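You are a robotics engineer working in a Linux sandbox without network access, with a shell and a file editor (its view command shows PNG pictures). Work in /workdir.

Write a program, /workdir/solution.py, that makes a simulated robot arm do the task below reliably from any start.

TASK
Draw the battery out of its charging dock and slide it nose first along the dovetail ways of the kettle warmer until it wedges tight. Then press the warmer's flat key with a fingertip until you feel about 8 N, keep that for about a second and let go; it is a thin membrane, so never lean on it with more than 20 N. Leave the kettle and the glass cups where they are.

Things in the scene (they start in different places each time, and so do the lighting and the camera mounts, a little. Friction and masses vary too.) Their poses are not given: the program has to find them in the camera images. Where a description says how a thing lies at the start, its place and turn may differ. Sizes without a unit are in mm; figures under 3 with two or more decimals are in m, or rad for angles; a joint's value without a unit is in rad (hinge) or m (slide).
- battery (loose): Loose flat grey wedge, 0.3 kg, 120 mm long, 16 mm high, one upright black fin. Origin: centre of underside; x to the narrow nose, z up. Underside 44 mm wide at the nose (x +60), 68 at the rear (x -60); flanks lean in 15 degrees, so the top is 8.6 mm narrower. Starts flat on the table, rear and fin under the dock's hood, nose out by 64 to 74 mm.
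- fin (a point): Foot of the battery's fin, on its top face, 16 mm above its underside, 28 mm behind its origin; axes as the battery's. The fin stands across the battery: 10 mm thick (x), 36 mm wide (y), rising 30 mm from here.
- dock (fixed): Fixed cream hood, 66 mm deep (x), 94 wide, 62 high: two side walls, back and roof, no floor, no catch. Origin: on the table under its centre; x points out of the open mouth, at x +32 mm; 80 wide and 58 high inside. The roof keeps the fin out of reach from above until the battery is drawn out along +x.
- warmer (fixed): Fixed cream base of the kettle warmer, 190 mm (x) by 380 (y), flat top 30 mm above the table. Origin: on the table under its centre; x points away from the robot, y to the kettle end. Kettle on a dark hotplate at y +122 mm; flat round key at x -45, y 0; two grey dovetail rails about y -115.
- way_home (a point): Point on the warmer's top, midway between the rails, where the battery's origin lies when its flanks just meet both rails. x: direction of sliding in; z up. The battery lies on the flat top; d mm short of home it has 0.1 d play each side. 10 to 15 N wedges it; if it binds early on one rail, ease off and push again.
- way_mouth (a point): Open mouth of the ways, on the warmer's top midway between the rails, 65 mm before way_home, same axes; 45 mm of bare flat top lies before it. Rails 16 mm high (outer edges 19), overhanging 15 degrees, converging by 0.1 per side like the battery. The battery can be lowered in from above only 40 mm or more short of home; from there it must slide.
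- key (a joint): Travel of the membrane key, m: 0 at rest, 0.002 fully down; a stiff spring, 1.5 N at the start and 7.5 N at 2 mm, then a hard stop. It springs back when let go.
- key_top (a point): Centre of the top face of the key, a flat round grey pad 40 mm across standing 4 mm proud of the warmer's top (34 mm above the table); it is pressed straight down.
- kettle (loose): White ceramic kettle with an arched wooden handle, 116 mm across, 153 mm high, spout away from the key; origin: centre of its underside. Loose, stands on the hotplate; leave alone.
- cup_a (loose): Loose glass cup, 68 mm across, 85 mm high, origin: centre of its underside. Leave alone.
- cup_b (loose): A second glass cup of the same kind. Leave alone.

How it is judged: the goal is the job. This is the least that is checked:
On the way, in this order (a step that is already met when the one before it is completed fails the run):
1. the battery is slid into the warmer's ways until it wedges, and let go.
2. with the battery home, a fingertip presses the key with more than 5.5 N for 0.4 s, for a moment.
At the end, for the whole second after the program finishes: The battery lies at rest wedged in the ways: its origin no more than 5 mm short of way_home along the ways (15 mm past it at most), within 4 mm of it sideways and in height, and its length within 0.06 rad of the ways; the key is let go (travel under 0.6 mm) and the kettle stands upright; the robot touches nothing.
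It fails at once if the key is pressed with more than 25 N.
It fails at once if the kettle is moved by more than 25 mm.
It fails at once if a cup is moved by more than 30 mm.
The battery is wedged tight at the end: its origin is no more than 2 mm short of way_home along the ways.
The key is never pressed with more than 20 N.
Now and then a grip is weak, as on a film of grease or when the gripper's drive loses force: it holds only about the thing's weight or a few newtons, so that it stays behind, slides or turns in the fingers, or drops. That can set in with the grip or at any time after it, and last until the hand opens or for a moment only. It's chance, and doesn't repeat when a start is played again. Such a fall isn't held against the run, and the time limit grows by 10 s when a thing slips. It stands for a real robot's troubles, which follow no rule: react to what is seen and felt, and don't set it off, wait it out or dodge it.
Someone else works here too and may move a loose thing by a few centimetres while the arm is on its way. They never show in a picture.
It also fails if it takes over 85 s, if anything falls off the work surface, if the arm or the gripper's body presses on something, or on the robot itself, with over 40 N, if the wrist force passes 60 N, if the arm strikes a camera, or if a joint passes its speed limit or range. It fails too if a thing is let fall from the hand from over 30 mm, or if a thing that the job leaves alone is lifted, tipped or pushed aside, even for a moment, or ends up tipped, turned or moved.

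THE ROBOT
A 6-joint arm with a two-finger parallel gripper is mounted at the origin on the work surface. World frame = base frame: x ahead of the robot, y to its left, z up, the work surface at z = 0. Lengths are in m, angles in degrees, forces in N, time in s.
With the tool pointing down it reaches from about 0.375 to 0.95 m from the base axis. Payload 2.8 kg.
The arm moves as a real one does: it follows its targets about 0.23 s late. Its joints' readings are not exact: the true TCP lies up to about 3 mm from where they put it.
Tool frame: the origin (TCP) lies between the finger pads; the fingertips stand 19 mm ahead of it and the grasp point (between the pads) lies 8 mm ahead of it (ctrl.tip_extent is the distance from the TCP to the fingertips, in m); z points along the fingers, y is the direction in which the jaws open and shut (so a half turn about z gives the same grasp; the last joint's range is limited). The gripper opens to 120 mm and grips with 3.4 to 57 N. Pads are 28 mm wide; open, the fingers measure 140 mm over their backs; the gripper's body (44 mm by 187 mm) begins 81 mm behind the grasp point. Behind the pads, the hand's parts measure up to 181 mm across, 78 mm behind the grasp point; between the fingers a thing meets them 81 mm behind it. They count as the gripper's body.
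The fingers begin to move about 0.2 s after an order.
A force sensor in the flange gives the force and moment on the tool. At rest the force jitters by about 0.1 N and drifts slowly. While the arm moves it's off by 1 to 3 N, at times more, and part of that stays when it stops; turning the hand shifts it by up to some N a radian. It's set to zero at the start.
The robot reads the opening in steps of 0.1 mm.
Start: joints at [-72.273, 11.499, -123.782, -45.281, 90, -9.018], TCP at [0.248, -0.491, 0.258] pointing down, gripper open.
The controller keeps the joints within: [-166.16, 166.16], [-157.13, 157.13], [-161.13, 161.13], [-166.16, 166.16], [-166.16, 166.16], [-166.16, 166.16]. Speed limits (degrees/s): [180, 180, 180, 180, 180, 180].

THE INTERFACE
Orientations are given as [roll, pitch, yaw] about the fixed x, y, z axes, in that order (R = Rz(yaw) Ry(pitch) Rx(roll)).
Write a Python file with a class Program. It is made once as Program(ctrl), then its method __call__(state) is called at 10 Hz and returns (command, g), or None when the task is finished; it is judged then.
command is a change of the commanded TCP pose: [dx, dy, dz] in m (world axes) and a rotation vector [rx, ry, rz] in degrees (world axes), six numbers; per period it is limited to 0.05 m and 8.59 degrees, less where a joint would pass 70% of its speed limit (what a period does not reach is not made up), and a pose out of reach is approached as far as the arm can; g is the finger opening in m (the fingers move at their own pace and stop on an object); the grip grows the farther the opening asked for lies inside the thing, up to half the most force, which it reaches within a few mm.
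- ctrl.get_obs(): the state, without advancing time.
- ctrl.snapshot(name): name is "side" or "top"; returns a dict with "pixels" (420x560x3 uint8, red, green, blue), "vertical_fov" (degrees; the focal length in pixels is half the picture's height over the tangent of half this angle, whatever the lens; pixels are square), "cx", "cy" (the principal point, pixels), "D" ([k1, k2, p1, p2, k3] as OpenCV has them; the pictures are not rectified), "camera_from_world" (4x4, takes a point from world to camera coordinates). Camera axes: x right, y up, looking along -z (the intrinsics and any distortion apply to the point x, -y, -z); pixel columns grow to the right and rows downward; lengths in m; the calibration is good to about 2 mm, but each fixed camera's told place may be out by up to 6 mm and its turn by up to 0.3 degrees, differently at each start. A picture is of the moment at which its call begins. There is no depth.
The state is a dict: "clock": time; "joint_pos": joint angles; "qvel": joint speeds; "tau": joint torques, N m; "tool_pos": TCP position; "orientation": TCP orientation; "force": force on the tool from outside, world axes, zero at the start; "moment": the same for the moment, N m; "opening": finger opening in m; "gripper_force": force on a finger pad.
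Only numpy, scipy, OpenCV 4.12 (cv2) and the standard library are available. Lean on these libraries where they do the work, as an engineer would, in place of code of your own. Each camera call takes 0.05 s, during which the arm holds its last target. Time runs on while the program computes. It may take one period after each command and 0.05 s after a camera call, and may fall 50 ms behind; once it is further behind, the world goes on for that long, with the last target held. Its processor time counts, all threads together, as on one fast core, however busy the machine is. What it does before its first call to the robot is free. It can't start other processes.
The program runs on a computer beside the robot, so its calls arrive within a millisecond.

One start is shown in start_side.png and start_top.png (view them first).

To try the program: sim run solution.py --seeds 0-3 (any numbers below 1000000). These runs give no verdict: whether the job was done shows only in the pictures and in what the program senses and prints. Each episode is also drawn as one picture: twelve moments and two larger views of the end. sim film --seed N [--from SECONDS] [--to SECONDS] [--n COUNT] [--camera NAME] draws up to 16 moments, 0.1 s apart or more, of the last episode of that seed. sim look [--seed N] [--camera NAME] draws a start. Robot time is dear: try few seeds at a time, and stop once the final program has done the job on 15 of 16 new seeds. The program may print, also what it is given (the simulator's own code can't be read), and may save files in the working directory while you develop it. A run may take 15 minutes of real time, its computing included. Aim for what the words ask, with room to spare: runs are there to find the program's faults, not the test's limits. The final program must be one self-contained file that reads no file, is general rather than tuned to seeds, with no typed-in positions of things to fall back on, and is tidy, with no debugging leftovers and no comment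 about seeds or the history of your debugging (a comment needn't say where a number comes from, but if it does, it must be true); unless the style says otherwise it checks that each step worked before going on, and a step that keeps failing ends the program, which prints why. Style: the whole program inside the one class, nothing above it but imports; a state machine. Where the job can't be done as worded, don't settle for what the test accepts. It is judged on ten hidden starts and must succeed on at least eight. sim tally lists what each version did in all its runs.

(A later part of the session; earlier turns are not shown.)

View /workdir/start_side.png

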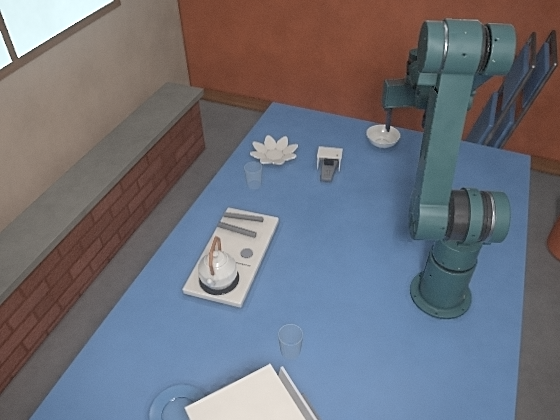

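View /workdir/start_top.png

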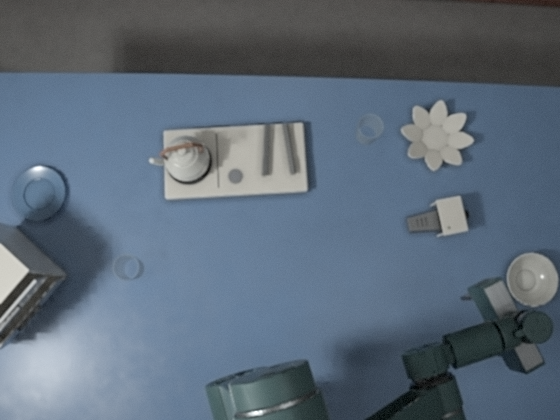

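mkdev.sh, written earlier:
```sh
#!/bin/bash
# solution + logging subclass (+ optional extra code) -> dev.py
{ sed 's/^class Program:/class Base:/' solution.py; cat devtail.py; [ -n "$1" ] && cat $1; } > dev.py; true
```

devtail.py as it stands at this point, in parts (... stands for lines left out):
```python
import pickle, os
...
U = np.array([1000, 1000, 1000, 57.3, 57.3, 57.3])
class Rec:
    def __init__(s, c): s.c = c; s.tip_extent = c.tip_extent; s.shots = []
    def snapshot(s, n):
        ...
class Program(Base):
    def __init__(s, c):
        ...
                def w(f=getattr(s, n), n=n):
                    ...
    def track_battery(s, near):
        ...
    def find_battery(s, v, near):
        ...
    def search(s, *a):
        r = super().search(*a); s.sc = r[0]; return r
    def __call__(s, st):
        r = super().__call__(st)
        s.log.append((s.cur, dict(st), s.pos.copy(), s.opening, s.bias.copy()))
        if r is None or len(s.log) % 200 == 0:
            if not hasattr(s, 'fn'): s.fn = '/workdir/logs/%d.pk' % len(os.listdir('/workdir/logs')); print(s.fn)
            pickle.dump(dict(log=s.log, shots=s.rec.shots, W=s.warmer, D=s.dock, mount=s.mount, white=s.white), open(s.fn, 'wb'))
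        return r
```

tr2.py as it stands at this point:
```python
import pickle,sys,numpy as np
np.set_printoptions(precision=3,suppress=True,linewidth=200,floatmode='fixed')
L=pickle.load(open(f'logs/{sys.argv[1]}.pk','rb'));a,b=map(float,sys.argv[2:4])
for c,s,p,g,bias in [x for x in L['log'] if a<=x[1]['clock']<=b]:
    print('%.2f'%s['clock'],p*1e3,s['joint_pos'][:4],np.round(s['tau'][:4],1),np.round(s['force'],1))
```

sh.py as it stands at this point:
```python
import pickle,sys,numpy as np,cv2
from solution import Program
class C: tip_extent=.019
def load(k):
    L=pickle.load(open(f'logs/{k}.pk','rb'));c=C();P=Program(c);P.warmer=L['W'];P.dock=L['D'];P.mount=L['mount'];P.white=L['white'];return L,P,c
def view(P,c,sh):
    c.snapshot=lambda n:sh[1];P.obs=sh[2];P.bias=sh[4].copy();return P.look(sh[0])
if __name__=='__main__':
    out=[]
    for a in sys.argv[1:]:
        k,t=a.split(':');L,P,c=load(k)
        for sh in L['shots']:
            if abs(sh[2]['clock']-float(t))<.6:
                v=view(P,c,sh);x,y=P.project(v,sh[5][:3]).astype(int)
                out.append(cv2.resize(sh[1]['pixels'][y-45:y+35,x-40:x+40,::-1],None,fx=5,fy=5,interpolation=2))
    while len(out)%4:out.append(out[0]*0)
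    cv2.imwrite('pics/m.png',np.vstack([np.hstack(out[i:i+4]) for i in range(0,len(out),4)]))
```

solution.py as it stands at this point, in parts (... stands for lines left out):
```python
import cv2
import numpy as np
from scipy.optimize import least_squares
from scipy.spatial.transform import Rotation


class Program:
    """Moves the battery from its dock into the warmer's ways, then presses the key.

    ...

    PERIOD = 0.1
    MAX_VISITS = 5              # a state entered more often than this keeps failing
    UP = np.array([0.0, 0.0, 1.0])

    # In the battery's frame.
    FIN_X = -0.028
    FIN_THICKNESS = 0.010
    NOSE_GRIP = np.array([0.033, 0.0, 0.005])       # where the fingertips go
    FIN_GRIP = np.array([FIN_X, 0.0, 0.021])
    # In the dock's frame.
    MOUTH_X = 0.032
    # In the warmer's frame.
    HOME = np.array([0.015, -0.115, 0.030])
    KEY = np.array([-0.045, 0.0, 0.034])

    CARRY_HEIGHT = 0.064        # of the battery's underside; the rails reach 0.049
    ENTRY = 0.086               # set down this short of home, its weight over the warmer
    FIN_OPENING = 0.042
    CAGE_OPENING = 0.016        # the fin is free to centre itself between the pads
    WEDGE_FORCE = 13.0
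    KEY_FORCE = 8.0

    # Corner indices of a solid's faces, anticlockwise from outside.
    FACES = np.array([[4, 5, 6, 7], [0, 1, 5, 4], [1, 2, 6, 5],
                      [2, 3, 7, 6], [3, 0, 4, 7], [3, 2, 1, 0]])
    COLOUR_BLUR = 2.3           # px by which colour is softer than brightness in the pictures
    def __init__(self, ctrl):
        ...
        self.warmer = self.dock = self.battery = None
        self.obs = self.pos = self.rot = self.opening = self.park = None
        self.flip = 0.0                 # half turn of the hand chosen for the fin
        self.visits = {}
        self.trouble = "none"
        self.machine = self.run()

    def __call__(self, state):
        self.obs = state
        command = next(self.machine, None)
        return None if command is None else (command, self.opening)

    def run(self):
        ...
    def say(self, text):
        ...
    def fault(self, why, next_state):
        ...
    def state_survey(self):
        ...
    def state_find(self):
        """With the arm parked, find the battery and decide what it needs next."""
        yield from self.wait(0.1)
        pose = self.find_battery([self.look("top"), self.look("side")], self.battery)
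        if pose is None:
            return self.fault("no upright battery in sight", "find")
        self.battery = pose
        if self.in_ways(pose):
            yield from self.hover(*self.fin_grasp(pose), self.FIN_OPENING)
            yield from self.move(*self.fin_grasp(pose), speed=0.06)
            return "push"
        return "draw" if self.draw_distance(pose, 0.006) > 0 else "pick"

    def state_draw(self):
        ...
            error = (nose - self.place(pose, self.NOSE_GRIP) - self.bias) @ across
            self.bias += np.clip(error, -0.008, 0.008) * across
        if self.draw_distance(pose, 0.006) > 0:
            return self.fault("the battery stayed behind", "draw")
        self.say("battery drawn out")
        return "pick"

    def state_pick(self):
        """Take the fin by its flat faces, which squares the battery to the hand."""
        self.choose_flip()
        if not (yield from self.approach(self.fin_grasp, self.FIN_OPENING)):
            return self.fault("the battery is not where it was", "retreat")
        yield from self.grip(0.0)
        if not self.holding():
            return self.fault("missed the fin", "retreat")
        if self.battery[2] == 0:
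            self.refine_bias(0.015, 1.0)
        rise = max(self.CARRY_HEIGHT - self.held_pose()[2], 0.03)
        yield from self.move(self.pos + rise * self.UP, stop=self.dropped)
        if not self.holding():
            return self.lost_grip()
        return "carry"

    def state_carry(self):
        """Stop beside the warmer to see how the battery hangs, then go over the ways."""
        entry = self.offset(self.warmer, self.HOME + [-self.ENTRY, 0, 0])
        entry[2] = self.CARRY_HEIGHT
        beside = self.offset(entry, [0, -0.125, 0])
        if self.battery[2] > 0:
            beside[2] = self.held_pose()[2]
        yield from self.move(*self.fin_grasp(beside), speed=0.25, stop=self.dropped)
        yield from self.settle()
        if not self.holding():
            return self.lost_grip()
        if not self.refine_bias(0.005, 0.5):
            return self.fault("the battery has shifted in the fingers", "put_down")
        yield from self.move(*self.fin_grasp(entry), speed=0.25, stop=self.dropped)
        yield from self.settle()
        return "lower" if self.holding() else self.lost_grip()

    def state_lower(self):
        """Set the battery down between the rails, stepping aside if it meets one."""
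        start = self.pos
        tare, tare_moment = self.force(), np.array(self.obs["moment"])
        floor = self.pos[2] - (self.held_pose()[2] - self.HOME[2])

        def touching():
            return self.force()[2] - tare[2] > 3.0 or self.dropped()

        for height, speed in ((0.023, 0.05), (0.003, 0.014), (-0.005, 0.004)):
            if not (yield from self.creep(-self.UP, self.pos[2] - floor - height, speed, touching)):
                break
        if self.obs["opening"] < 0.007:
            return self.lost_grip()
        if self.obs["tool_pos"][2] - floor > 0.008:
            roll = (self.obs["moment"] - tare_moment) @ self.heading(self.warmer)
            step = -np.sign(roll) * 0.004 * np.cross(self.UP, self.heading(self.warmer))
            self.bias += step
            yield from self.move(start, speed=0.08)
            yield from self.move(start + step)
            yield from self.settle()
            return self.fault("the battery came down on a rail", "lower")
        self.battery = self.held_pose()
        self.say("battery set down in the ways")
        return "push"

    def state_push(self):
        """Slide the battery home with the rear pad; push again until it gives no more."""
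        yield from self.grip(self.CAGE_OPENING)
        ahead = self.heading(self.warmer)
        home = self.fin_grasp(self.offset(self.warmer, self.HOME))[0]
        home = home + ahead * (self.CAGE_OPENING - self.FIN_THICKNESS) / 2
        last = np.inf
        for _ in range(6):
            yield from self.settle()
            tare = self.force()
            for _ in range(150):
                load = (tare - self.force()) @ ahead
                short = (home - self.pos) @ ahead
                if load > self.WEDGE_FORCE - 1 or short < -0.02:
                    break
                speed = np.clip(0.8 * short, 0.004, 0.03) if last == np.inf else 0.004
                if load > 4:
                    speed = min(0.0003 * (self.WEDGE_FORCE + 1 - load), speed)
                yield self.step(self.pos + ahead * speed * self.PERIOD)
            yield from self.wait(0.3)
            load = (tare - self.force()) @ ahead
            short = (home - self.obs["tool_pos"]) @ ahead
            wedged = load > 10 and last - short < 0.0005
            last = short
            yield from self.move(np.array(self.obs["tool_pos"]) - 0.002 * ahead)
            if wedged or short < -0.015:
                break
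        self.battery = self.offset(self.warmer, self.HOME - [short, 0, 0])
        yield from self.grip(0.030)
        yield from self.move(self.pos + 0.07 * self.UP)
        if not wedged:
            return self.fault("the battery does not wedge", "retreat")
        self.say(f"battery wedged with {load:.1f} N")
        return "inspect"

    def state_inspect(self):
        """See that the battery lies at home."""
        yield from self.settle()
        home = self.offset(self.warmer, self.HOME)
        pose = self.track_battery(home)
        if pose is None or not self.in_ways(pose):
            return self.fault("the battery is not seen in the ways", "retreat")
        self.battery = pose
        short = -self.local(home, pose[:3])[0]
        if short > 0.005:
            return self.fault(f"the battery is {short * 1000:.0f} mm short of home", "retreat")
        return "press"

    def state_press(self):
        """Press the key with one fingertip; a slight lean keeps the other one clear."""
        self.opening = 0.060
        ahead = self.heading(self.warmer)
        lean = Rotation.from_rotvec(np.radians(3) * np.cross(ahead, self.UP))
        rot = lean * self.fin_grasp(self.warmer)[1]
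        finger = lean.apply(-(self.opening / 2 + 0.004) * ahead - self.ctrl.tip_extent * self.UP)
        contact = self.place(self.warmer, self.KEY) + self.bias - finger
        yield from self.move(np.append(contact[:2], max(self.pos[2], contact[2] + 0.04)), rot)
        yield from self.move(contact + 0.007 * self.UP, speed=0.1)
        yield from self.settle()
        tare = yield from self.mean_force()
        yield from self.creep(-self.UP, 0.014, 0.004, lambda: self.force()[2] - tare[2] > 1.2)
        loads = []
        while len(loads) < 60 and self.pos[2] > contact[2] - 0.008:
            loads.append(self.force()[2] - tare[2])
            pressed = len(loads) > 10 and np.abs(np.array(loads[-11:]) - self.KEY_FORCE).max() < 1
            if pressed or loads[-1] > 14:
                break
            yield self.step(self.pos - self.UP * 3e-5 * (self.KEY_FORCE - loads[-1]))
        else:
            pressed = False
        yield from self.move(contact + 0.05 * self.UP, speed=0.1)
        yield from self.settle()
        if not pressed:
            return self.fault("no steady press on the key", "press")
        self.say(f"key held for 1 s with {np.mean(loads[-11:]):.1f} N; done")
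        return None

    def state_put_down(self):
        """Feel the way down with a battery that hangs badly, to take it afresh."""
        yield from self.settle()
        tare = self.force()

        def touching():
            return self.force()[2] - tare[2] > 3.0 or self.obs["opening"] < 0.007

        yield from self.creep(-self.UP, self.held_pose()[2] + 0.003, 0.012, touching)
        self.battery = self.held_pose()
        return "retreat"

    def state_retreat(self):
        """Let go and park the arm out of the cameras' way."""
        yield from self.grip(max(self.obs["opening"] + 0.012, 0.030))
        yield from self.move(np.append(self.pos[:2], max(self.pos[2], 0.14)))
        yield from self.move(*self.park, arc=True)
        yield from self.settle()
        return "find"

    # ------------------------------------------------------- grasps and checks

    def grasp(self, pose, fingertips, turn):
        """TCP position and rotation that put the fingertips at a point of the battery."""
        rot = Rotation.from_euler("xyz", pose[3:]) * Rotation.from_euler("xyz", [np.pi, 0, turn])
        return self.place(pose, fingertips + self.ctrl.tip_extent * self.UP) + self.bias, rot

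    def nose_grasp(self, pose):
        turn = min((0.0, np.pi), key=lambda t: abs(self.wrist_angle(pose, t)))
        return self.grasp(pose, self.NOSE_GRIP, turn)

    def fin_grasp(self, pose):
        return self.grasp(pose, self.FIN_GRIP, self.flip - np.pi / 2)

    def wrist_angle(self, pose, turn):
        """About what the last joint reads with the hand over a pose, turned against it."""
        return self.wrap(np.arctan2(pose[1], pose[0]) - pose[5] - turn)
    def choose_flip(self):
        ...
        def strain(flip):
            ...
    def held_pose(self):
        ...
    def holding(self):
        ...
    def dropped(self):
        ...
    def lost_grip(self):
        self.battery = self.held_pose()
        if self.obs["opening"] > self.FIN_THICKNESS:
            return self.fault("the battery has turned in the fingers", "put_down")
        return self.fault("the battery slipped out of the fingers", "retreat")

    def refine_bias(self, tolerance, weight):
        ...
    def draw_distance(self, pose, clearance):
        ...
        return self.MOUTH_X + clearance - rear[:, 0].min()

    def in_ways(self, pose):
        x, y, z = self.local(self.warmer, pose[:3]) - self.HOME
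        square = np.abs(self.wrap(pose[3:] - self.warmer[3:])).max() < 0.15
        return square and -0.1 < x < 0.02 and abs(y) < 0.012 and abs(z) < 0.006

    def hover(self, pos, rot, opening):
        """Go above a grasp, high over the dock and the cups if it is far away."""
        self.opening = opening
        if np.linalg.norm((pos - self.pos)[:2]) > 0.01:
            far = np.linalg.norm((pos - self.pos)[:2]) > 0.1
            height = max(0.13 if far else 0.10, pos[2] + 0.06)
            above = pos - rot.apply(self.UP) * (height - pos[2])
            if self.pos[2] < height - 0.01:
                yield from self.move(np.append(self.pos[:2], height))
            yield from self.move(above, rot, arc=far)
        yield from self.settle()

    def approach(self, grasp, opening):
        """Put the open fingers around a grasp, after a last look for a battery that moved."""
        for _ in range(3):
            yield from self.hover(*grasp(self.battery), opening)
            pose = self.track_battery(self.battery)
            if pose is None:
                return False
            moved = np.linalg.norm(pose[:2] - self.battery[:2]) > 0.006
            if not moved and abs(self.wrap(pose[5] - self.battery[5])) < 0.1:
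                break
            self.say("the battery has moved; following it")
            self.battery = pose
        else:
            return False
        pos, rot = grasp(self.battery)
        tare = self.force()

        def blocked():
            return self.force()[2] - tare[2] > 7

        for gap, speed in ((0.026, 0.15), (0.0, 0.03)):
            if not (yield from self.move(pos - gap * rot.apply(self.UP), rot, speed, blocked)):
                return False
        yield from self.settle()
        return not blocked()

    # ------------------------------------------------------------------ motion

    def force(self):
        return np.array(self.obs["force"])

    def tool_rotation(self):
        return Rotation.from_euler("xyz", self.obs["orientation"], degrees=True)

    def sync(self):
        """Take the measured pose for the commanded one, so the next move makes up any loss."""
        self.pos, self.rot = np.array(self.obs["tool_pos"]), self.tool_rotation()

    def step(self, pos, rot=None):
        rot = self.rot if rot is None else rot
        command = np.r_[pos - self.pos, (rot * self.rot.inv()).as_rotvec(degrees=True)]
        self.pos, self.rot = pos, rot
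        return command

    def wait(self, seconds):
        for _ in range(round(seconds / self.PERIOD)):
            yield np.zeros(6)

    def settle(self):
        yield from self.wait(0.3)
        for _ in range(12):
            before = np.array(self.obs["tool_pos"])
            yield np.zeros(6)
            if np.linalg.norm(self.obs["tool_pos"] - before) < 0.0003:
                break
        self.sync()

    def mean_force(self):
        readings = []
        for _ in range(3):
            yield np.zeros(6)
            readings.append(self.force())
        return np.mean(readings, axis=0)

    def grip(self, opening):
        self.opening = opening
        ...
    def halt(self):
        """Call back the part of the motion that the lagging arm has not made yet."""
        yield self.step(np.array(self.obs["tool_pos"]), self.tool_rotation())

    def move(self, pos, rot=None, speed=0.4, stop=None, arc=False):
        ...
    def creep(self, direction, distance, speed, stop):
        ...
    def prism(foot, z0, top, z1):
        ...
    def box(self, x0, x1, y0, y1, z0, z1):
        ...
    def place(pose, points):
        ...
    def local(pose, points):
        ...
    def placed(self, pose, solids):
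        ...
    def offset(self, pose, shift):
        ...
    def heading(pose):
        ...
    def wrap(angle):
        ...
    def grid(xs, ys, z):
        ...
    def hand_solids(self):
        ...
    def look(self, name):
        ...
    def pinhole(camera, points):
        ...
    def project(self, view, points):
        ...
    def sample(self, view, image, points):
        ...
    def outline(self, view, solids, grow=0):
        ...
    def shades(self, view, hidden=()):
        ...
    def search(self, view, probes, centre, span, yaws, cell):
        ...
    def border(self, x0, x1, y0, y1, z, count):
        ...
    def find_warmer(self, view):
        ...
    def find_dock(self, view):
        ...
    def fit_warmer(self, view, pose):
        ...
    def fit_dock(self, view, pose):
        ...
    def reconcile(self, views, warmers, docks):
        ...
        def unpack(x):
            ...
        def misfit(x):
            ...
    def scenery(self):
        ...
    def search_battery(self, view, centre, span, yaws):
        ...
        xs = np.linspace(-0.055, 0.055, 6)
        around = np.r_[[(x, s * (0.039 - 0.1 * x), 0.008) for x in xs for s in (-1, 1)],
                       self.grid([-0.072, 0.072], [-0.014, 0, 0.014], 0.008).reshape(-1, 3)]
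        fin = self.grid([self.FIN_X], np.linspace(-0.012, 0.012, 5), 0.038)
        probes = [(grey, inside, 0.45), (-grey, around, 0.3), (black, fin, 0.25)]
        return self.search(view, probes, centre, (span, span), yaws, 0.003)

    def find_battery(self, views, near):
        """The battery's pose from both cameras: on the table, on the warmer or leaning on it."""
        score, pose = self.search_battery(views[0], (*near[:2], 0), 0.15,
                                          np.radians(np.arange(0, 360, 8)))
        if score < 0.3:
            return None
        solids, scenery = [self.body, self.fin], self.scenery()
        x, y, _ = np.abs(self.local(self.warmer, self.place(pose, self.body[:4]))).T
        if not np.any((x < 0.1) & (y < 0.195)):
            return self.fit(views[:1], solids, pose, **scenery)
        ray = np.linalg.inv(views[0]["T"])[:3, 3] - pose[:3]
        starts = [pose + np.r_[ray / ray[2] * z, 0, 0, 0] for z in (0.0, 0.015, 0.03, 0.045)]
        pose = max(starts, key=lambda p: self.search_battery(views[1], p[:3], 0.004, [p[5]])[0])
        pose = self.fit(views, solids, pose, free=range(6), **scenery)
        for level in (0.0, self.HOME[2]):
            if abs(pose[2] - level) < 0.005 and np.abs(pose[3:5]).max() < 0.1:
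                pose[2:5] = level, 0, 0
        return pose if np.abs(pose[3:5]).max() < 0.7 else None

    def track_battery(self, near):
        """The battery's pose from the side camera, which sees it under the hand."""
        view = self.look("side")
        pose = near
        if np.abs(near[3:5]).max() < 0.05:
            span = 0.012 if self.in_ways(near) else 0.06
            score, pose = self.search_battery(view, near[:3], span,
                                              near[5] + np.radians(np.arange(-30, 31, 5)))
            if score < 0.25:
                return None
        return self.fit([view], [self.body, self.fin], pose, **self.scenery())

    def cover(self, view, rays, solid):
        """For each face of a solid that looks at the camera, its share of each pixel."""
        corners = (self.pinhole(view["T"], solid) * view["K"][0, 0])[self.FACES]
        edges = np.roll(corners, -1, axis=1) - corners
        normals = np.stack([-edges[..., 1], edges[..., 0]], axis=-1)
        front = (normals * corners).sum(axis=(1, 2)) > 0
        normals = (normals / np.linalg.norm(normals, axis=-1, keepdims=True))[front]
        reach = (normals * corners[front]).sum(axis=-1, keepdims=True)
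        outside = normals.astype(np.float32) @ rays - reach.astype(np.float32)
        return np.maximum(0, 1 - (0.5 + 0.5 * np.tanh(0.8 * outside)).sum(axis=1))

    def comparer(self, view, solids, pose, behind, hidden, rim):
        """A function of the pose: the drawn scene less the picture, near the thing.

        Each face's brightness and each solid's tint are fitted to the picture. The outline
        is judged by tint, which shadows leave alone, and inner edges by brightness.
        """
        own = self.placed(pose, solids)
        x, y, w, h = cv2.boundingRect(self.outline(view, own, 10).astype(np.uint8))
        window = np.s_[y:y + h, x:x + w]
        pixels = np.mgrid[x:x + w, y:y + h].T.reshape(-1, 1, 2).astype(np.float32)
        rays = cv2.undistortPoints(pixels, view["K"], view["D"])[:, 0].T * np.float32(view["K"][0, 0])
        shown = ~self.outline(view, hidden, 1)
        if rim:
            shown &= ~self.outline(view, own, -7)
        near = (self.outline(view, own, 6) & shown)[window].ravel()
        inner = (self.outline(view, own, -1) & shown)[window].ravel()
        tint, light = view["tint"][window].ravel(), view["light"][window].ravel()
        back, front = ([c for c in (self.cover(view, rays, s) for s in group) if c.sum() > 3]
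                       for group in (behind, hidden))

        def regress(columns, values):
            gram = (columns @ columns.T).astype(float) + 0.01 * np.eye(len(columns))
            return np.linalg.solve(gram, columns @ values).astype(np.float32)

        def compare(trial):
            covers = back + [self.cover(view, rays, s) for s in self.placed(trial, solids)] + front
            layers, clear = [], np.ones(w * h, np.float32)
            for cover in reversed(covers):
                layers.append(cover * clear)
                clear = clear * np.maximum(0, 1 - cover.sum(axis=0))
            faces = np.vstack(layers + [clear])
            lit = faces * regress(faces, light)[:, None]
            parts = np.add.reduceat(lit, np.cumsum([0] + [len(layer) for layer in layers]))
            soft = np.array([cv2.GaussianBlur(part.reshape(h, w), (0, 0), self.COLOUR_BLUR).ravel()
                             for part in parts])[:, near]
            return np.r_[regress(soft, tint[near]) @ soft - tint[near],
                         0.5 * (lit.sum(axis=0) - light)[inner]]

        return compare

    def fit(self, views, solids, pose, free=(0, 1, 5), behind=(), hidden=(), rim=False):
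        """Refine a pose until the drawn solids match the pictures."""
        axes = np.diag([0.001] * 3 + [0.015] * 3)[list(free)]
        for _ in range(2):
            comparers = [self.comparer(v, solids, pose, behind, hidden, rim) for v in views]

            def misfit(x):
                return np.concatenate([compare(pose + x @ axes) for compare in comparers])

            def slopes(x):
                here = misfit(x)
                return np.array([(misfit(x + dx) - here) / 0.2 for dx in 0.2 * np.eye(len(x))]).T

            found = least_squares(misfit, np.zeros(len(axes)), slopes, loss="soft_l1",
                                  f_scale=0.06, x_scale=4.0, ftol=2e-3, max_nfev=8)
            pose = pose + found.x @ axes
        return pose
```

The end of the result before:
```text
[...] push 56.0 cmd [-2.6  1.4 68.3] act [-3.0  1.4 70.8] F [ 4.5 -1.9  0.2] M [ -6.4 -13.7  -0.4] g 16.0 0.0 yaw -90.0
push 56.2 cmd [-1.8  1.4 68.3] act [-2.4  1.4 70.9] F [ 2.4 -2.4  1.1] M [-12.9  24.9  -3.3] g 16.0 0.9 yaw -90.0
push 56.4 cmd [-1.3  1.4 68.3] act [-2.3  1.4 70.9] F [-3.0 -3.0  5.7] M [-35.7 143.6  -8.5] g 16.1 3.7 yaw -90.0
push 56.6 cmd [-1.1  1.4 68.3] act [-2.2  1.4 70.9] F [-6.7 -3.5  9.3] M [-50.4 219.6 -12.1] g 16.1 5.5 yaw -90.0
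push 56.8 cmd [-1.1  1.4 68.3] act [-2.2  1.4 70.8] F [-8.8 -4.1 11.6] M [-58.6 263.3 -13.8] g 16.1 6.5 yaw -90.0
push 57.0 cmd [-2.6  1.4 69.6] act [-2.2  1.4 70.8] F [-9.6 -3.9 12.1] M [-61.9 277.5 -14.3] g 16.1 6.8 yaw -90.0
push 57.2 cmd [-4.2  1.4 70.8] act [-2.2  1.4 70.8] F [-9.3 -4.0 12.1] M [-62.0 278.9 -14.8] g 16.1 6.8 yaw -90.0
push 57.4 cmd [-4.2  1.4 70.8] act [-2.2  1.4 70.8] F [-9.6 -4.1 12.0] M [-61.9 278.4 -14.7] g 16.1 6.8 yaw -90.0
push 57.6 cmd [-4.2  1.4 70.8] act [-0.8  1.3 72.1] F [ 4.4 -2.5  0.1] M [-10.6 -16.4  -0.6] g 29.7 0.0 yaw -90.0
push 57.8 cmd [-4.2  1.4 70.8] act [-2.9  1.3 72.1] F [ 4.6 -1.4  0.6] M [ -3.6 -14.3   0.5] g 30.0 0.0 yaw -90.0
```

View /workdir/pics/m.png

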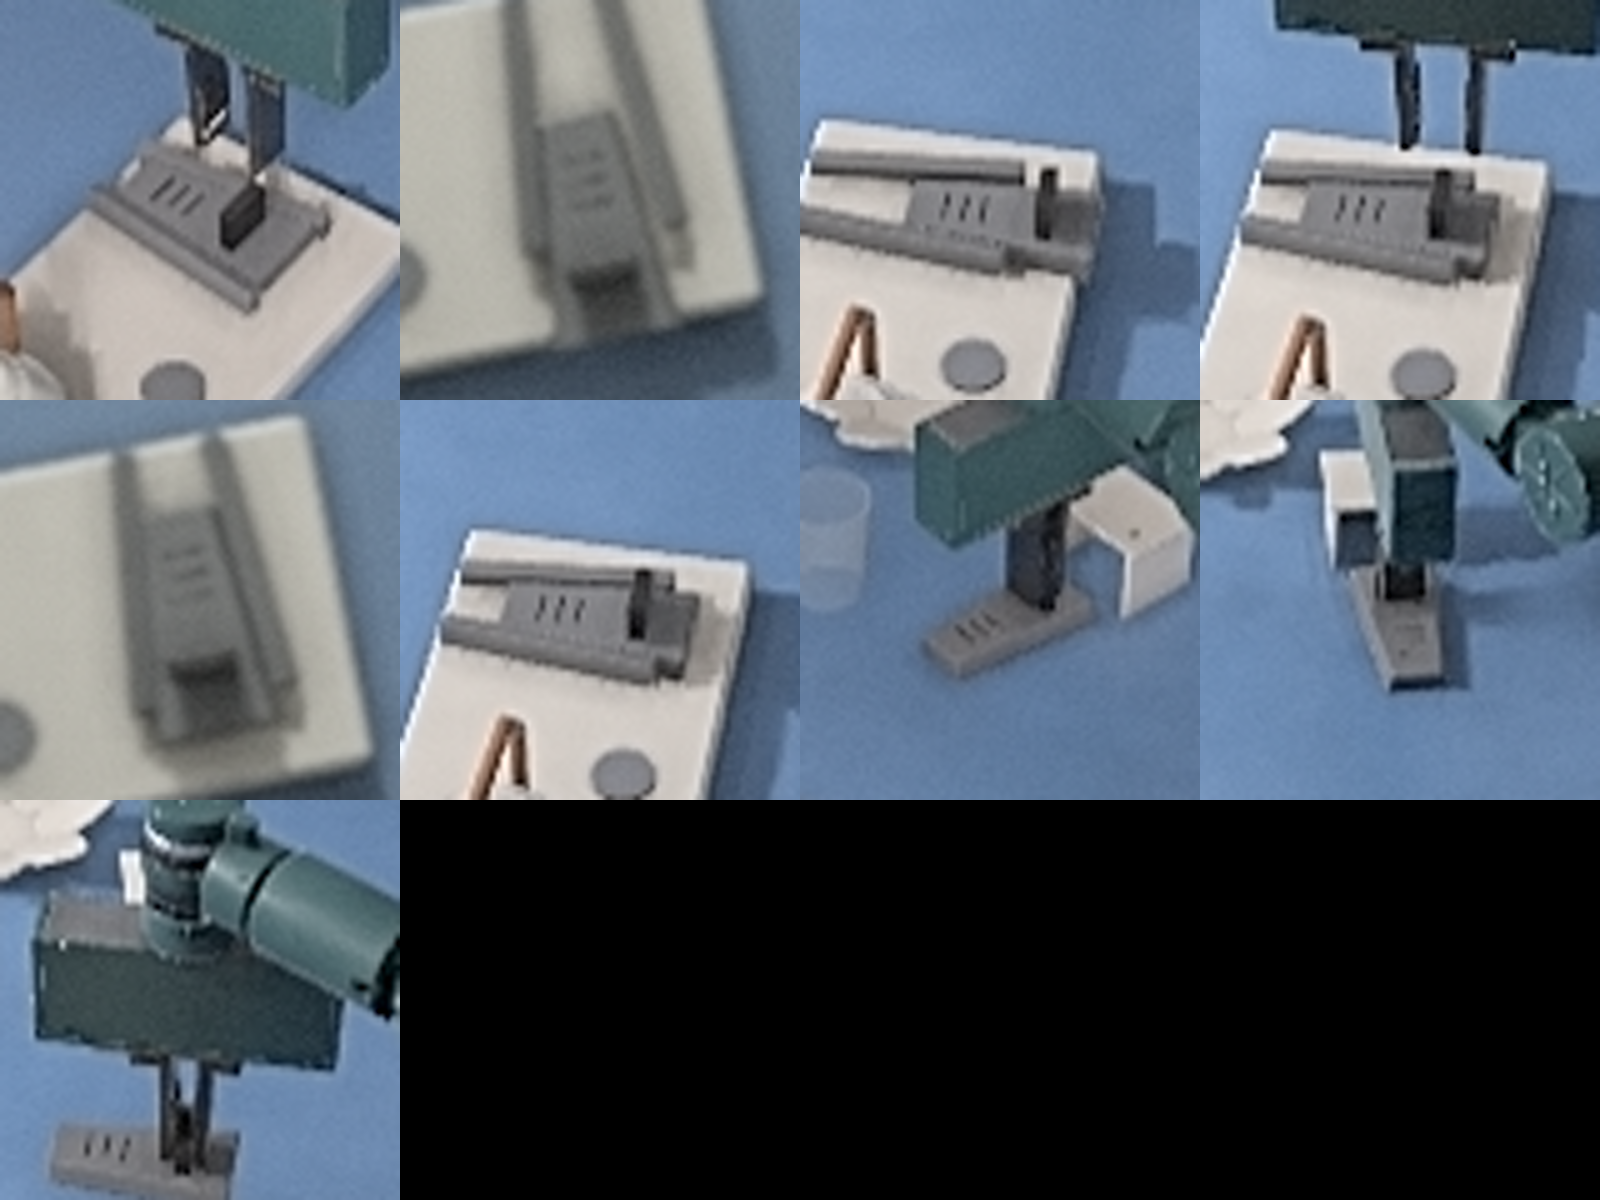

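```bash
cd /workdir; cat > ov.py <<'E'
from sh import *
np.set_printoptions(precision=1,suppress=True,linewidth=200)
U=np.array([1000,1000,1000,57.3,57.3,57.3])
def overlay(P,v,sh,pose,extra=(),z=8,r=25):
    x,y=P.project(v,pose[:3]+[0,0,.012]).astype(int)
    im=cv2.resize(sh[1]['pixels'][y-r:y+r,x-r:x+r,::-1],None,fx=z,fy=z,interpolation=2)
    for col,sol in [((0,255,255),P.placed(pose,[P.body,P.fin])),((0,0,255),extra)]:
        for s in sol:
            q=(P.project(v,s)-[x-r,y-r]+.5)*z-.5
            for f in P.FACES:
                if cv2.contourArea(q[f].astype(np.float32),True)<0: cv2.polylines(im,[np.rint(q[f]*16).astype(np.int32)],True,col,1,cv2.LINE_AA,4)
    return im
def sheet(out,n=4):
    while len(out)%n:out.append(out[0]*0)
    cv2.imwrite('pics/m.png',np.vstack([np.hstack(out[i:i+n]) for i in range(0,len(out),n)]))
if __name__=='__main__':
  out=[]
  for k in sys.argv[1:]:
    L,P,c=load(k)
    for sh in L['shots'][2:]:
        if sh[0]!='side' or sh[3]=='find': continue
        v=view(P,c,sh);near=P.held_pose() if P.holding() else sh[5]
        p=P.track_battery(near)
        if p is None: continue
        out.append(overlay(P,v,sh,p,P.hand_solids()[:2]+P.placed(P.warmer,[P.base]+P.rails)));print(k,sh[3],P.local(near,p[:3])*1e3)
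  sheet(out)
E
python3 ov.py 0 1
```

View /workdir/pics/m.png

```text
0 draw [-1.6  1.8  0. ]
0 draw [-6.3  1.2  0. ]
0 pick [1.3 0.1 0. ]
0 pick [6.2 1.1 0. ]
0 carry [ 3.8  1.1 -0. ]
0 inspect [-8.7 -1.9  0. ]
1 draw [-2.4  1.6  0. ]
1 draw [-3.5 -0.8  0. ]
1 pick [-0.1  0.7  0. ]
1 pick [ 3.6  1.9 -0. ]
1 carry [ 1.2 -3.1 -0. ]
1 inspect [-0.7 -0.5  0. ]
```

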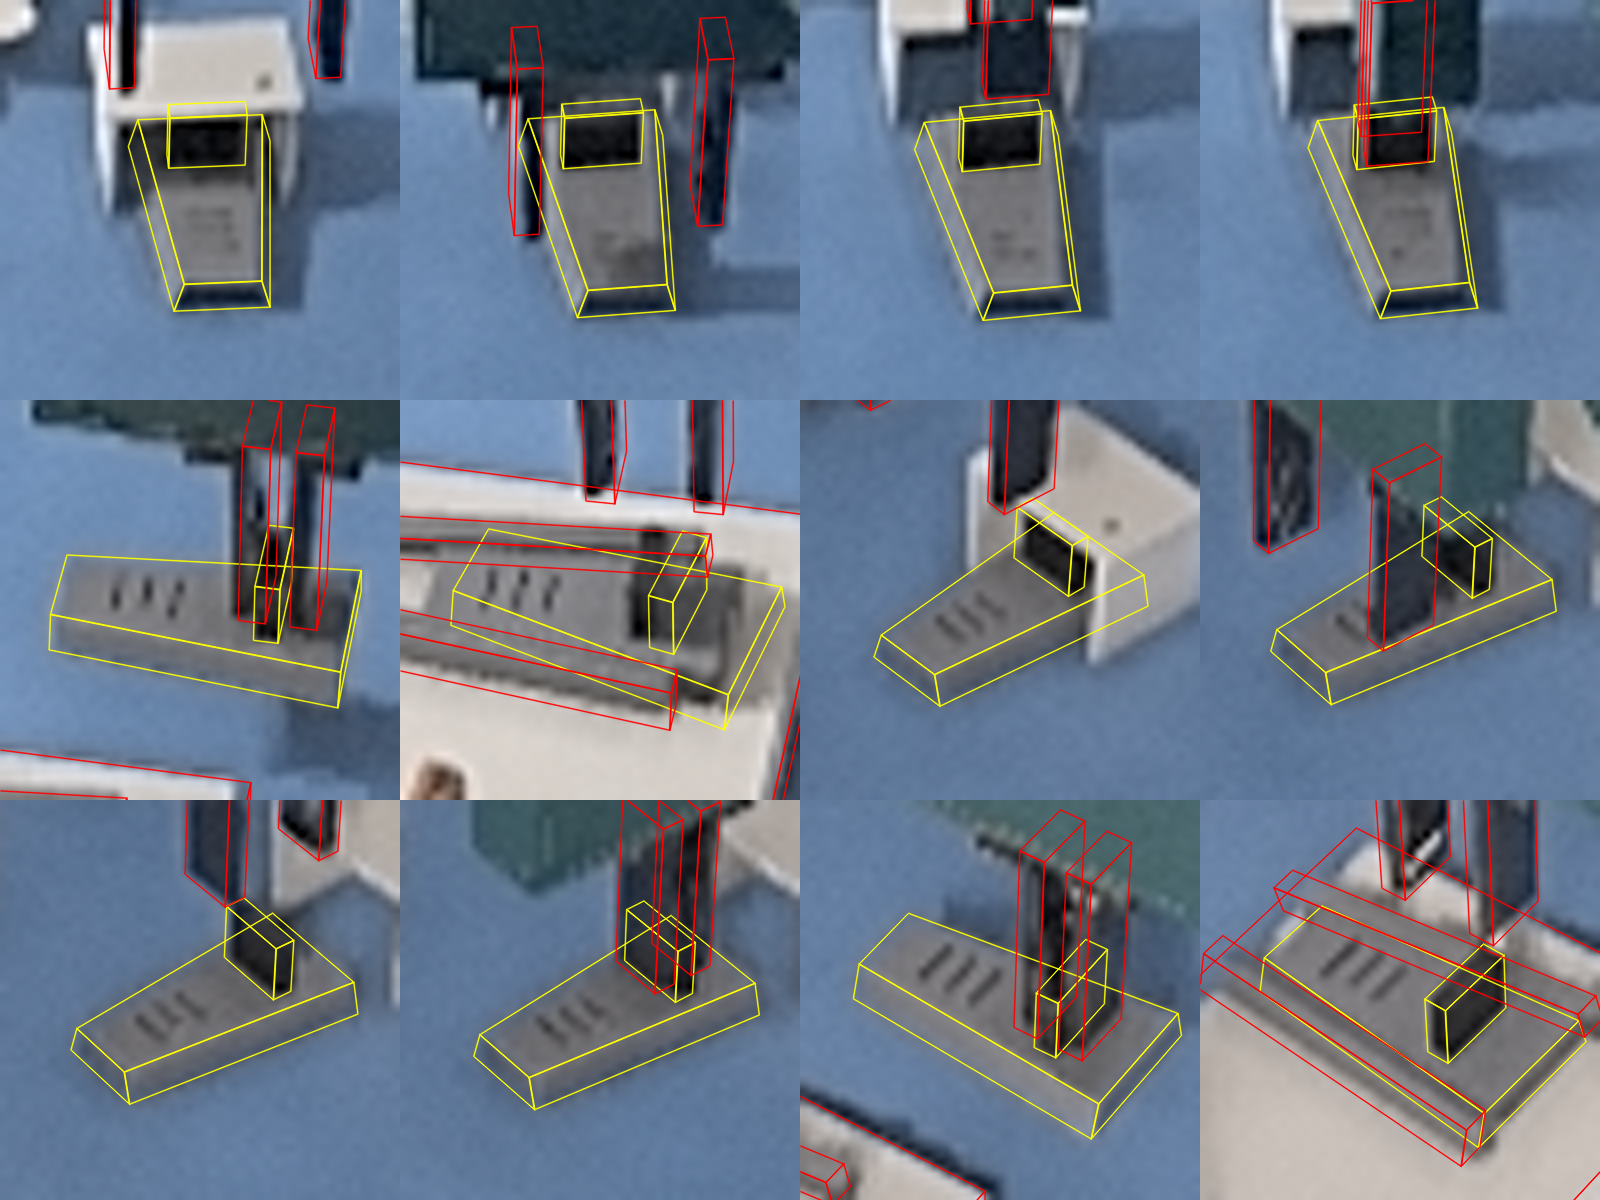

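```bash
cd /workdir; cat > ed1.py <<'E'
import re
s=open('solution.py').read()
def method(name,new):
    global s
    m=re.search(r'    def '+name+r'\(.*?(?=\n    def |\n    @|\n    # ---|\Z)',s,re.S); assert m,name
    s=s[:m.start()]+new.strip('\n')+('\n' if new.strip() else '')+s[m.end()+(0 if new.strip() else 1):]
def rep(a,b):
    global s
    assert s.count(a)==1,(s.count(a),a); s=s.replace(a,b)
def save(): open('solution.py','w').write(s)
E
cat > e.py <<'E'
exec(open('ed1.py').read())
rep("import least_squares","import least_squares, linprog")
rep('''        if self.in_ways(pose):
            yield from self.hover(*self.fin_grasp(pose), self.FIN_OPENING)
            yield from self.move(*self.fin_grasp(pose), speed=0.06)
            return "push"
''','')
method('state_pick','''
    def state_pick(self):
        """Take the fin by its flat faces, which squares the battery to the hand."""
        self.choose_flip()
        if not (yield from self.approach(self.fin_grasp, self.FIN_OPENING)):
            return self.fault("the battery is not where it was", "retreat")
        if self.in_ways(self.battery):
            return "push"
        yield from self.grip(0.0)
        if self.obs["opening"] < self.EMPTY:
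            return self.fault("missed the fin", "retreat")
        on_table = not self.battery[2:5].any()
        if on_table:
            self.refine_bias(0.015, 1.0)
        rise = self.CARRY_HEIGHT if on_table else 0.045
        yield from self.move(self.pos + rise * self.UP, stop=self.empty)
        yield from self.wait(0.2)
        return "carry" if self.holding() else self.lost_grip()
''')
method('state_carry','''
    def state_carry(self):
        """Stop beside the warmer to see how the battery hangs, then go over the ways."""
        entry = self.offset(self.warmer, self.HOME + [-self.ENTRY, 0, 0])
        entry[2] = self.CARRY_HEIGHT
        beside, rot = self.fin_grasp(self.offset(entry, [0, -0.125, 0]))
        beside[2] = max(beside[2], self.pos[2])
        yield from self.move(beside, rot, speed=0.25, stop=self.empty)
        yield from self.settle()
        if not self.holding():
            return self.lost_grip()
        if self.battery[3:5].any():
            return self.fault("the battery was taken at a slant", "put_down")
        if not self.refine_bias(0.007, 0.7):
            return self.fault("the battery has shifted in the fingers", "put_down")
        yield from self.move(*self.fin_grasp(entry), speed=0.25, stop=self.empty)
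        yield from self.settle()
        return "lower" if self.holding() else self.lost_grip()
''')
method('state_lower','''
    def state_lower(self):
        """Set the battery down between the rails."""
        start, tare = self.pos, self.force()
        floor = self.pos[2] - (self.held_pose()[2] - self.HOME[2])

        def touching():
            return self.force()[2] - tare[2] > 3.0 or not self.holding()

        for height, speed in ((0.023, 0.05), (0.002, 0.014), (-0.005, 0.004)):
            if not (yield from self.creep(-self.UP, self.pos[2] - floor - height, speed, touching)):
                break
        if self.empty():
            return self.lost_grip()
        if self.obs["tool_pos"][2] - floor > 0.008:
            yield from self.move(start, speed=0.08)
            return self.fault("the battery came down on a rail", "carry")
        self.say("battery set down in the ways")
        return "push"
''')
method('state_push','''
    def state_push(self):
        """Slide the battery home with the rear pad; push again until it gives no more."""
        yield from self.grip(self.CAGE_OPENING)
        ahead = self.heading(self.warmer)
        home = self.fin_grasp(self.offset(self.warmer, self.HOME))[0]
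        home += ahead * (self.CAGE_OPENING - self.FIN_THICKNESS) / 2
        before = np.inf
        for _ in range(4):
            load = yield from self.shove(home)
            short = (home - self.obs["tool_pos"]) @ ahead
            self.say(f"DBG load {load} short {short*1e3:.2f} off {self.local(np.r_[home,self.warmer[3:]],self.obs['tool_pos'])*1e3}")
            wedged = load is not None and before - short < 0.0008 and short < 0.010
            before = short
            yield from self.move(self.obs["tool_pos"] - 0.003 * ahead)
            if wedged or short < -0.015:
                break
            yield from self.wait(0.4)
        self.battery = self.offset(self.warmer, self.HOME - [short, 0, 0])
        self.opening = 0.030
        yield from self.wait(0.3)
        yield from self.move(self.pos + 0.07 * self.UP)
        if not wedged:
            return self.fault("the battery does not wedge", "retreat")
        self.say(f"battery wedged with {load:.1f} N")
        return "inspect"

    def shove(self, home):
        """Push along the ways until they bear the wedging force; that force, or None.

        The wrist gives downwards under load, and the pad's friction would then pin the
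        battery to the top. So the hand yields upwards and sideways, and only a push that
        is nearly along the ways counts.
        """
        frame = Rotation.from_euler("z", self.warmer[5])
        start, steady = self.pos, 0
        tare = yield from self.mean_force()
        for tick in range(130):
            back, aside, up = frame.inv().apply(self.force() - tare) * [-1, 1, 1]
            short = frame.inv().apply(home - self.obs["tool_pos"])[0]
            firm = back > self.WEDGE_FORCE - 1.5 and np.hypot(aside, up) < 0.4 * back
            steady = steady + 1 if firm else 0
            if steady == 3:
                return back
            if short < -0.015 or back > 25:
                break
            cruise = np.clip(0.9 * (short - 0.004), 0.004, min(0.004 + 0.002 * tick, 0.025))
            speed = cruise * np.clip((self.WEDGE_FORCE - back) / 8, -0.2, 1)
            give = np.array([0.0005 * aside, 0.0005 * (up - 0.1 * back - 0.3)])
            strayed = frame.inv().apply(self.pos - start)[1:]
            give[(np.abs(strayed) > 0.006) & (give * strayed > 0)] = 0
            yield self.step(self.pos + frame.apply([speed, *give]) * self.PERIOD)
        return None
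''')
rep('''        home = self.offset(self.warmer, self.HOME)
        pose = self.track_battery(home)
''','''        home = self.offset(self.warmer, self.HOME)
        pose = self.track_battery(self.battery)
''')
rep('''        yield from self.creep(-self.UP, 0.014, 0.004, lambda: self.force()[2] - tare[2] > 1.2)
''','''        while self.force()[2] - tare[2] < 1.2 and self.pos[2] > contact[2] - 0.006:
            yield self.step(self.pos - self.UP * 0.004 * self.PERIOD)
''')
method('state_put_down','''
    def state_put_down(self):
        """Feel the way down with a battery that hangs badly, to take it afresh."""
        yield from self.settle()
        tare = self.force()

        def touching():
            return self.force()[2] - tare[2] > 2.5 or self.empty()

        pose = self.held_pose()
        if not self.over_warmer(pose):
            yield from self.move(self.pos - max(pose[2] - 0.028, 0) * self.UP, stop=touching)
            yield from self.settle()
        yield from self.creep(-self.UP, self.held_pose()[2] + 0.008, 0.009, touching)
        self.battery = self.held_pose() * [1, 1, 0, 0, 0, 1]
        if self.empty() or self.over_warmer(self.battery):
            return "retreat"
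        yield from self.grip(self.FIN_OPENING)
        yield from self.move(self.pos + 0.06 * self.UP)
        return "pick"
''')
method('grasp','''
    def grasp(self, pose, fingertips, turn):
        """TCP position and rotation that put the fingertips at a point of the battery.

        The hand follows a roll of the battery but not a pitch, which it only clears.
        """
        rot = (Rotation.from_euler("xz", pose[[3, 5]]) * Rotation.from_euler("xz", [np.pi, turn]))
        rise = self.ctrl.tip_extent + 0.03 * abs(np.sin(pose[4]))
        return self.place(pose, fingertips) - rise * rot.apply(self.UP) + self.bias, rot
''')
method('dropped','''
    def empty(self):
        return self.obs["opening"] < self.EMPTY
''')
rep('''        if self.obs["opening"] > self.FIN_THICKNESS:
''','''        if not self.empty():
''')
rep('''    WEDGE_FORCE''','''    EMPTY = 0.007               # an opening under this holds nothing
    WEDGE_FORCE''')
rep('''    def hover(''','''    def over_warmer(self, pose):
        x, y, _ = np.abs(self.local(self.warmer, self.place(pose, self.body[:4]))).T
        return np.any((x < 0.097) & (y < 0.192))

    def hover(''')
rep('''        for gap, speed in ((0.026, 0.15), (0.0, 0.03)):
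            if not (yield from self.move(pos - gap * rot.apply(self.UP), rot, speed, blocked)):
                return False
        yield from self.settle()
        return not blocked()
''','''        down = rot.apply(self.UP)
        feel = 0.009 if self.over_warmer(self.battery) else 0.0     # its height is less sure there
        for gap, speed in ((0.026, 0.15), (feel, 0.03)):
            if not (yield from self.move(pos - gap * down, rot, speed, blocked)):
                return False
        if feel and not (yield from self.creep(down, feel, 0.006, blocked)):
            yield from self.move(self.pos - 0.004 * down)
        yield from self.settle()
        return not blocked()
''')
method('sync','''
    def sync(self):
        """Take the measured pose for the commanded one."""
        self.pos, self.rot = np.array(self.obs["tool_pos"]), self.tool_rotation()
''')
method('settle','''
    def settle(self):
        """Wait for the arm to stop, and note any motion that it has not made."""
        yield from self.wait(0.4)
        for _ in range(12):
            before = np.array(self.obs["tool_pos"])
            yield np.zeros(6)
            if np.linalg.norm(self.obs["tool_pos"] - before) < 0.0003:
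                break
        if (np.linalg.norm(self.obs["tool_pos"] - self.pos) > 0.004
                or (self.tool_rotation() * self.rot.inv()).magnitude() > 0.012):
            self.sync()
''')
rep('''self.step(np.array(self.obs["tool_pos"]), self.tool_rotation())''','''self.step(np.array(self.obs["tool_pos"]))''')
method('find_battery','''
    def find_battery(self, views, near):
        """The battery's pose from both cameras: on the table, on the warmer or leaning on it."""
        score, pose = self.search_battery(views[0], (*near[:2], 0), 0.15,
                                          np.radians(np.arange(0, 360, 8)))
        if score < 0.3:
            return None
        scenery = self.scenery()
        if not self.over_warmer(pose):
            return self.fit(views[:1], [self.body, self.fin], pose, **scenery)
        # The fin lies on the top camera's ray; the side camera tells how high.
        fin = self.place(pose, self.FIN_CENTRE)
        ray = np.linalg.inv(views[0]["T"])[:3, 3] - fin
        rises = np.arange(0, 0.06, 0.002)[:, None] * ray / ray[2]
        darkness = self.sample(views[1], cv2.blur(views[1]["light"], (3, 3)), (fin + rises)[None])
        pose[:3] += rises[np.argmin(darkness)]
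        for _ in range(2):
            fin = self.place(self.fit_fin(views, pose, (0, 1, 2)), self.FIN_CENTRE)
            rests = [self.rest(fin, pose[5], inset) for inset in (0.006, 0.003, 0.0)]
            pose = min(rests, key=lambda p: abs(self.place(p, self.FIN_CENTRE)[2] - fin[2]))
            pose[5] = self.fit(views[:1], [self.body, self.fin], pose, **scenery)[5]
        error = fin[2] - self.place(pose, self.FIN_CENTRE)[2]
        if pose[3:5].any() or abs(error) > 0.005:
            pose[2] += error
        return pose

    def rest(self, fin, yaw, inset):
        """How the battery lies with its fin over a place: as low as what is under it allows."""
        under = self.grid(np.linspace(inset - 0.06, 0.06 - inset, 40), np.linspace(-1, 1, 13), 0.0)
        under[..., 1] *= 0.028 - 0.1 * under[..., 0] - inset
        under = under.reshape(-1, 3)
        pose = np.array([0, 0, 0, 0, 0, yaw])
        for _ in range(3):
            pose[:2] += (fin - self.place(pose, self.FIN_CENTRE))[:2]
            x, y, _ = self.local(self.warmer, self.place(pose, under)).T
            gap = np.abs(y - self.HOME[1]) - (0.0252 - 0.1 * x)
            ground = np.where((np.abs(x) < 0.095) & (np.abs(y) < 0.19), self.HOME[2], 0.0)
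            ground[(x > -0.05) & (x < 0.09) & (gap > 0.003) & (gap < 0.014)] = 0.047
            z, along, across = linprog([1, -0.007, 0], -np.c_[np.ones(len(under)), under[:, :2]],
                                       -ground, bounds=[(0, 0.06), (-0.6, 0.6), (-0.6, 0.6)]).x
            pose[2:5] = np.round([z, np.arcsin(across), -np.arcsin(along)], 4)
        return pose
''')
method('track_battery','''
    def track_battery(self, near):
        """The battery's pose from the side camera, which sees it under the hand."""
        view = self.look("side")
        if self.over_warmer(near) and not self.holding():
            # Grey on grey between the rails: go by the black fin alone.
            black = self.shades(view, self.scenery()["hidden"])[2]
            fin = self.grid([self.FIN_X], np.linspace(-0.016, 0.016, 7), self.FIN_CENTRE[2])
            score, pose = self.search(view, [(black, fin, 1.0)], near[:3], (0.012, 0.012),
                                      [near[5]], 0.002)
            return self.fit_fin([view], np.r_[pose[:3], near[3:]], (0, 1)) if score > 0.3 else None
        score, pose = self.search_battery(view, near[:3], 0.06,
                                          near[5] + np.radians(np.arange(-30, 31, 5)))
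        if score < 0.25:
            return None
        return self.fit([view], [self.body, self.fin], pose, **self.scenery())

    def fit_fin(self, views, pose, free):
        scenery = self.scenery()
        scenery["behind"].append(self.place(pose, self.body))
        return self.fit(views, [self.fin], pose, free, lit=3, **scenery)
''')
rep("    FIN_THICKNESS = 0.010\n","    FIN_THICKNESS = 0.010\n    FIN_CENTRE = np.array([FIN_X, 0.0, 0.031])\n")
rep("behind, hidden, rim):","behind, hidden, rim, lit):")
rep("self.outline(view, own, -1)","self.outline(view, own, lit)")
rep('''lit = faces * regress(faces, light)[:, None]
            parts = np.add.reduceat(lit,''','''drawn = faces * regress(faces, light)[:, None]
            parts = np.add.reduceat(drawn,''')
rep("(lit.sum","(drawn.sum")
rep("hidden=(), rim=False):","hidden=(), rim=False, lit=-1):")
rep("hidden, rim) for","hidden, rim, lit) for")
save()
E
python3 e.py
python3 - <<'E'
s=open('/workdir/devtail.py').read()
i=s.index("    def __call__")
s=s[:i]+'''    def __call__(s, st):
        r = super().__call__(st)
        if not hasattr(s, 'f'):
            import time
            fn = '/workdir/logs/%d.pk' % (time.time() * 1000 % 1e8); print(fn); s.f = open(fn, 'wb')
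        pickle.dump(((s.cur, dict(st), s.pos.copy(), s.opening, s.bias.copy()), s.rec.shots, dict(W=s.warmer, D=s.dock, mount=s.mount, white=s.white)), s.f); s.f.flush()
        s.rec.shots = []
        return r
'''
open('/workdir/devtail.py','w').write(s)
open('/workdir/ld.py','w').write('''import pickle
def rd(k):
    f=open(f'logs/{k}.pk','rb');L=dict(log=[],shots=[])
    while 1:
        try:r=pickle.load(f)
        except Exception: return L
        if isinstance(r,dict): return r
        L['log'].append(r[0]);L['shots']+=r[1];L.update(r[2])
''')
for n in('tr.py','tr2.py'):
    t=open('/workdir/'+n).read().replace("pickle.load(open(f'logs/{sys.argv[1]}.pk','rb'))","__import__('ld').rd(sys.argv[1])");open('/workdir/'+n,'w').write(t)
t=open('/workdir/sh.py').read().replace("pickle.load(open(f'logs/{k}.pk','rb'))","__import__('ld').rd(k)");open('/workdir/sh.py','w').write(t)
E
cat > fb.py <<'E'
from ov import *
import time
out=[]
for k in sys.argv[1:]:
    L,P,c=load(k);S=L['shots']
    for i,sh in enumerate(S):
        if i>2 and sh[3]=='find' and sh[0]=='top':
            vs=[view(P,c,q) for q in S[i:i+2]];t=time.process_time();p=P.find_battery(vs,sh[5])
            if p is None: print(k,None);p=sh[5]
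            print(k,sh[2]['clock'],(P.local(P.warmer,p[:3])-P.HOME*[1,1,0])*1e3,P.wrap(p[3:]-P.warmer[3:])*57.3,time.process_time()-t)
            out+=[overlay(P,v,q,p,P.placed(P.warmer,P.rails),z=6,r=33) for v,q in zip(vs,S[i:i+2])]
sheet(out)
E
python3 fb.py 0; ./mkdev.sh; time sim run dev.py --seeds 0-1
```

```text
0 48.8583 [-62.    1.4  23.6] [0.  0.  0.9] 1.004956659
0 71.3583 [-30.8   1.9  30. ] [ 0.   0.  -0.9] 0.9691646309999999
seed 0: ran (80.58 s, 1.23 s of it while the program computed)
  peaks (forces smoothed over 0.04 s; joint_speed as a share of its limit): {'wrist_N': 19.98, 'joint_speed': 0.5}
  printed:
    /workdir/logs/18208490.pk
    [  0.6 s]   find [ 559.8 -312.4    0.     0.     0.    61.4] sc 0.57 W [629.8 182.6 -11.1] D [ 537.2 -354.7   64.9]
    [  3.0 s]   draw track [-2.4  1.6  0.   0.   0.   3.4] sc 0.49 bias [0. 0. 0.]
    [ 10.1 s]   draw track [-3.5 -0.7  0.   0.   0.  -0.7] sc 0.64 bias [0. 0. 0.]
    [ 10.1 s] battery drawn out
    [ 13.1 s]   pick track [-0.2  0.6  0.   0.   0.  -1. ] sc 0.87 bias [-1.   0.6  0. ]
    [ 16.2 s]   pick track [ 3.6  1.2 -0.   0.   0.1  0.6] sc 0.65 bias [-1.   0.6  0. ]
    [ 19.5 s]   carry track [ 0.2 -3.7  0.  -0.   0.   1. ] sc 0.64 bias [-1.7 -3.2  0. ]
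    [ 23.7 s] battery set down in the ways
    [ 32.1 s] DBG load 13.887028502760309 short 4.40 off [-4.4 -0.8  2.6]
    [ 36.1 s] DBG load 13.692311723387558 short 4.35 off [-4.4 -0.6  3.3]
    [ 37.3 s] battery wedged with 13.7 N
    [ 37.9 s]   inspect track [-3.  -1.7  0.   0.   0.   0. ] sc 0.83 bias [-1.3 -0.6  0. ]
    [ 37.9 s] the battery is 7 mm short of home -> retreat
    [ 42.2 s]   find [621.5  47.7  20.5 -24.4  -2.3 351.2] sc 0.38 W [629.8 182.6 -11.1] D [ 537.2 -354.7   64.9]
    [ 46.0 s]   pick track [-9.2  7.1  3.6  0.   0.   0. ] sc 0.62 bias [-1.3 -0.6  0. ]
    [ 46.0 s] the battery has moved; following it
    [ 47.0 s]   pick track None sc 0.24 bias [-1.3 -0.6  0. ]
    [ 47.0 s] the battery is not where it was -> retreat
    [ 51.7 s]   find [622.6  46.   19.3 -26.5  -2.  352. ] sc 0.38 W [629.8 182.6 -11.1] D [ 537.2 -354.7   64.9]
    [ 55.5 s]   pick track [-9.3  6.6  3.6  0.   0.   0. ] sc 0.36 bias [-1.3 -0.6  0. ]
    [ 55.5 s] the battery has moved; following it
    [ 56.5 s]   pick track None sc 0.22 bias [-1.3 -0.6  0. ]
    [ 56.5 s] the battery is not where it was -> retreat
    [ 61.2 s]   find [622.7  46.1  19.  -26.4  -2.  351.6] sc 0.38 W [629.8 182.6 -11.1] D [ 537.2 -354.7   64.9]
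    [ 65.1 s]   pick track [-9.6  6.   3.3  0.   0.   0. ] sc 0.38 bias [-1.3 -0.6  0. ]
    [ 65.1 s] the battery has moved; following it
    [ 66.1 s]   pick track None sc 0.21 bias [-1.3 -0.6  0. ]
    [ 66.1 s] the battery is not where it was -> retreat
    [ 70.8 s]   find [621.9  43.4  18.8 -28.6  -2.3 353.1] sc 0.38 W [629.8 182.6 -11.1] D [ 537.2 -354.7   64.9]
    [ 74.6 s]   pick track None sc 0.20 bias [-1.3 -0.6  0. ]
    [ 74.6 s] the battery is not where it was -> retreat
    [ 79.3 s] giving up: 'find' keeps failing; last trouble: the battery is not where it was
seed 1: ran (76.45 s, 0.25 s of it while the program computed)
  peaks (forces smoothed over 0.04 s; joint_speed as a share of its limit): {'wrist_N': 29.34, 'joint_speed': 0.48}
  printed:
    /workdir/logs/18208700.pk
    [  0.6 s]   find [ 533.6 -346.1    0.     0.     0.   114.6] sc 0.52 W [505.6 168.6  10. ] D [ 552.5 -381.9  114.8]
    [  2.8 s]   draw track [-1.6  1.7  0.   0.   0.  -0.6] sc 0.44 bias [0. 0. 0.]
    [ 10.0 s]   draw track [-6.2  1.5  0.   0.   0.   0.8] sc 0.70 bias [0. 0. 0.]
    [ 10.0 s] battery drawn out
    [ 13.1 s]   pick track [ 1.2 -0.1  0.   0.   0.   2.9] sc 0.80 bias [1.9 0.9 0. ]
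    [ 16.2 s]   pick track [ 5.8  0.9  0.   0.  -0.1  3. ] sc 0.64 bias [1.9 0.9 0. ]
    [ 17.1 s] the battery slipped out of the fingers -> retreat
    [ 20.9 s]   find [ 504.8 -285.5    0.     0.     0.   116.1] sc 0.85 W [505.6 168.6  10. ] D [ 552.5 -381.9  114.8]
    [ 23.4 s]   pick track [-1.8  1.   0.   0.   0.   2.4] sc 0.83 bias [ 5.2 -3.9  0. ]
    [ 26.8 s]   pick track [-0.2  2.   0.   0.  -0.   2.9] sc 0.63 bias [ 5.2 -3.9  0. ]
    [ 30.4 s]   carry track [ 4.   1.8 -0.  -0.  -0.  -0.4] sc 0.77 bias [ 6.9 -2.9  0. ]
    [ 34.5 s] battery set down in the ways
    [ 48.5 s] DBG load None short 0.99 off [-1.   0.3  4.5]
    [ 52.5 s] DBG load 14.172242063421093 short 0.01 off [-0.   0.2  4.3]
    [ 64.3 s] DBG load 11.532638638494777 short -0.09 off [0.1 1.1 6.3]
    [ 65.5 s] battery wedged with 11.5 N
    [ 66.4 s]   inspect track [-2.4 -0.4  0.   0.   0.   0. ] sc 0.80 bias [ 4.3 -4.6  0. ]
    [ 75.2 s] key held for 1 s with 8.3 N; done
seed 0 drawn, picture: /workdir/pics/film_17_0.png
seed 1 drawn, picture: /workdir/pics/film_17_1.png
2 run

real	3m53.302s
user	0m0.092s
sys	0m0.027s
```

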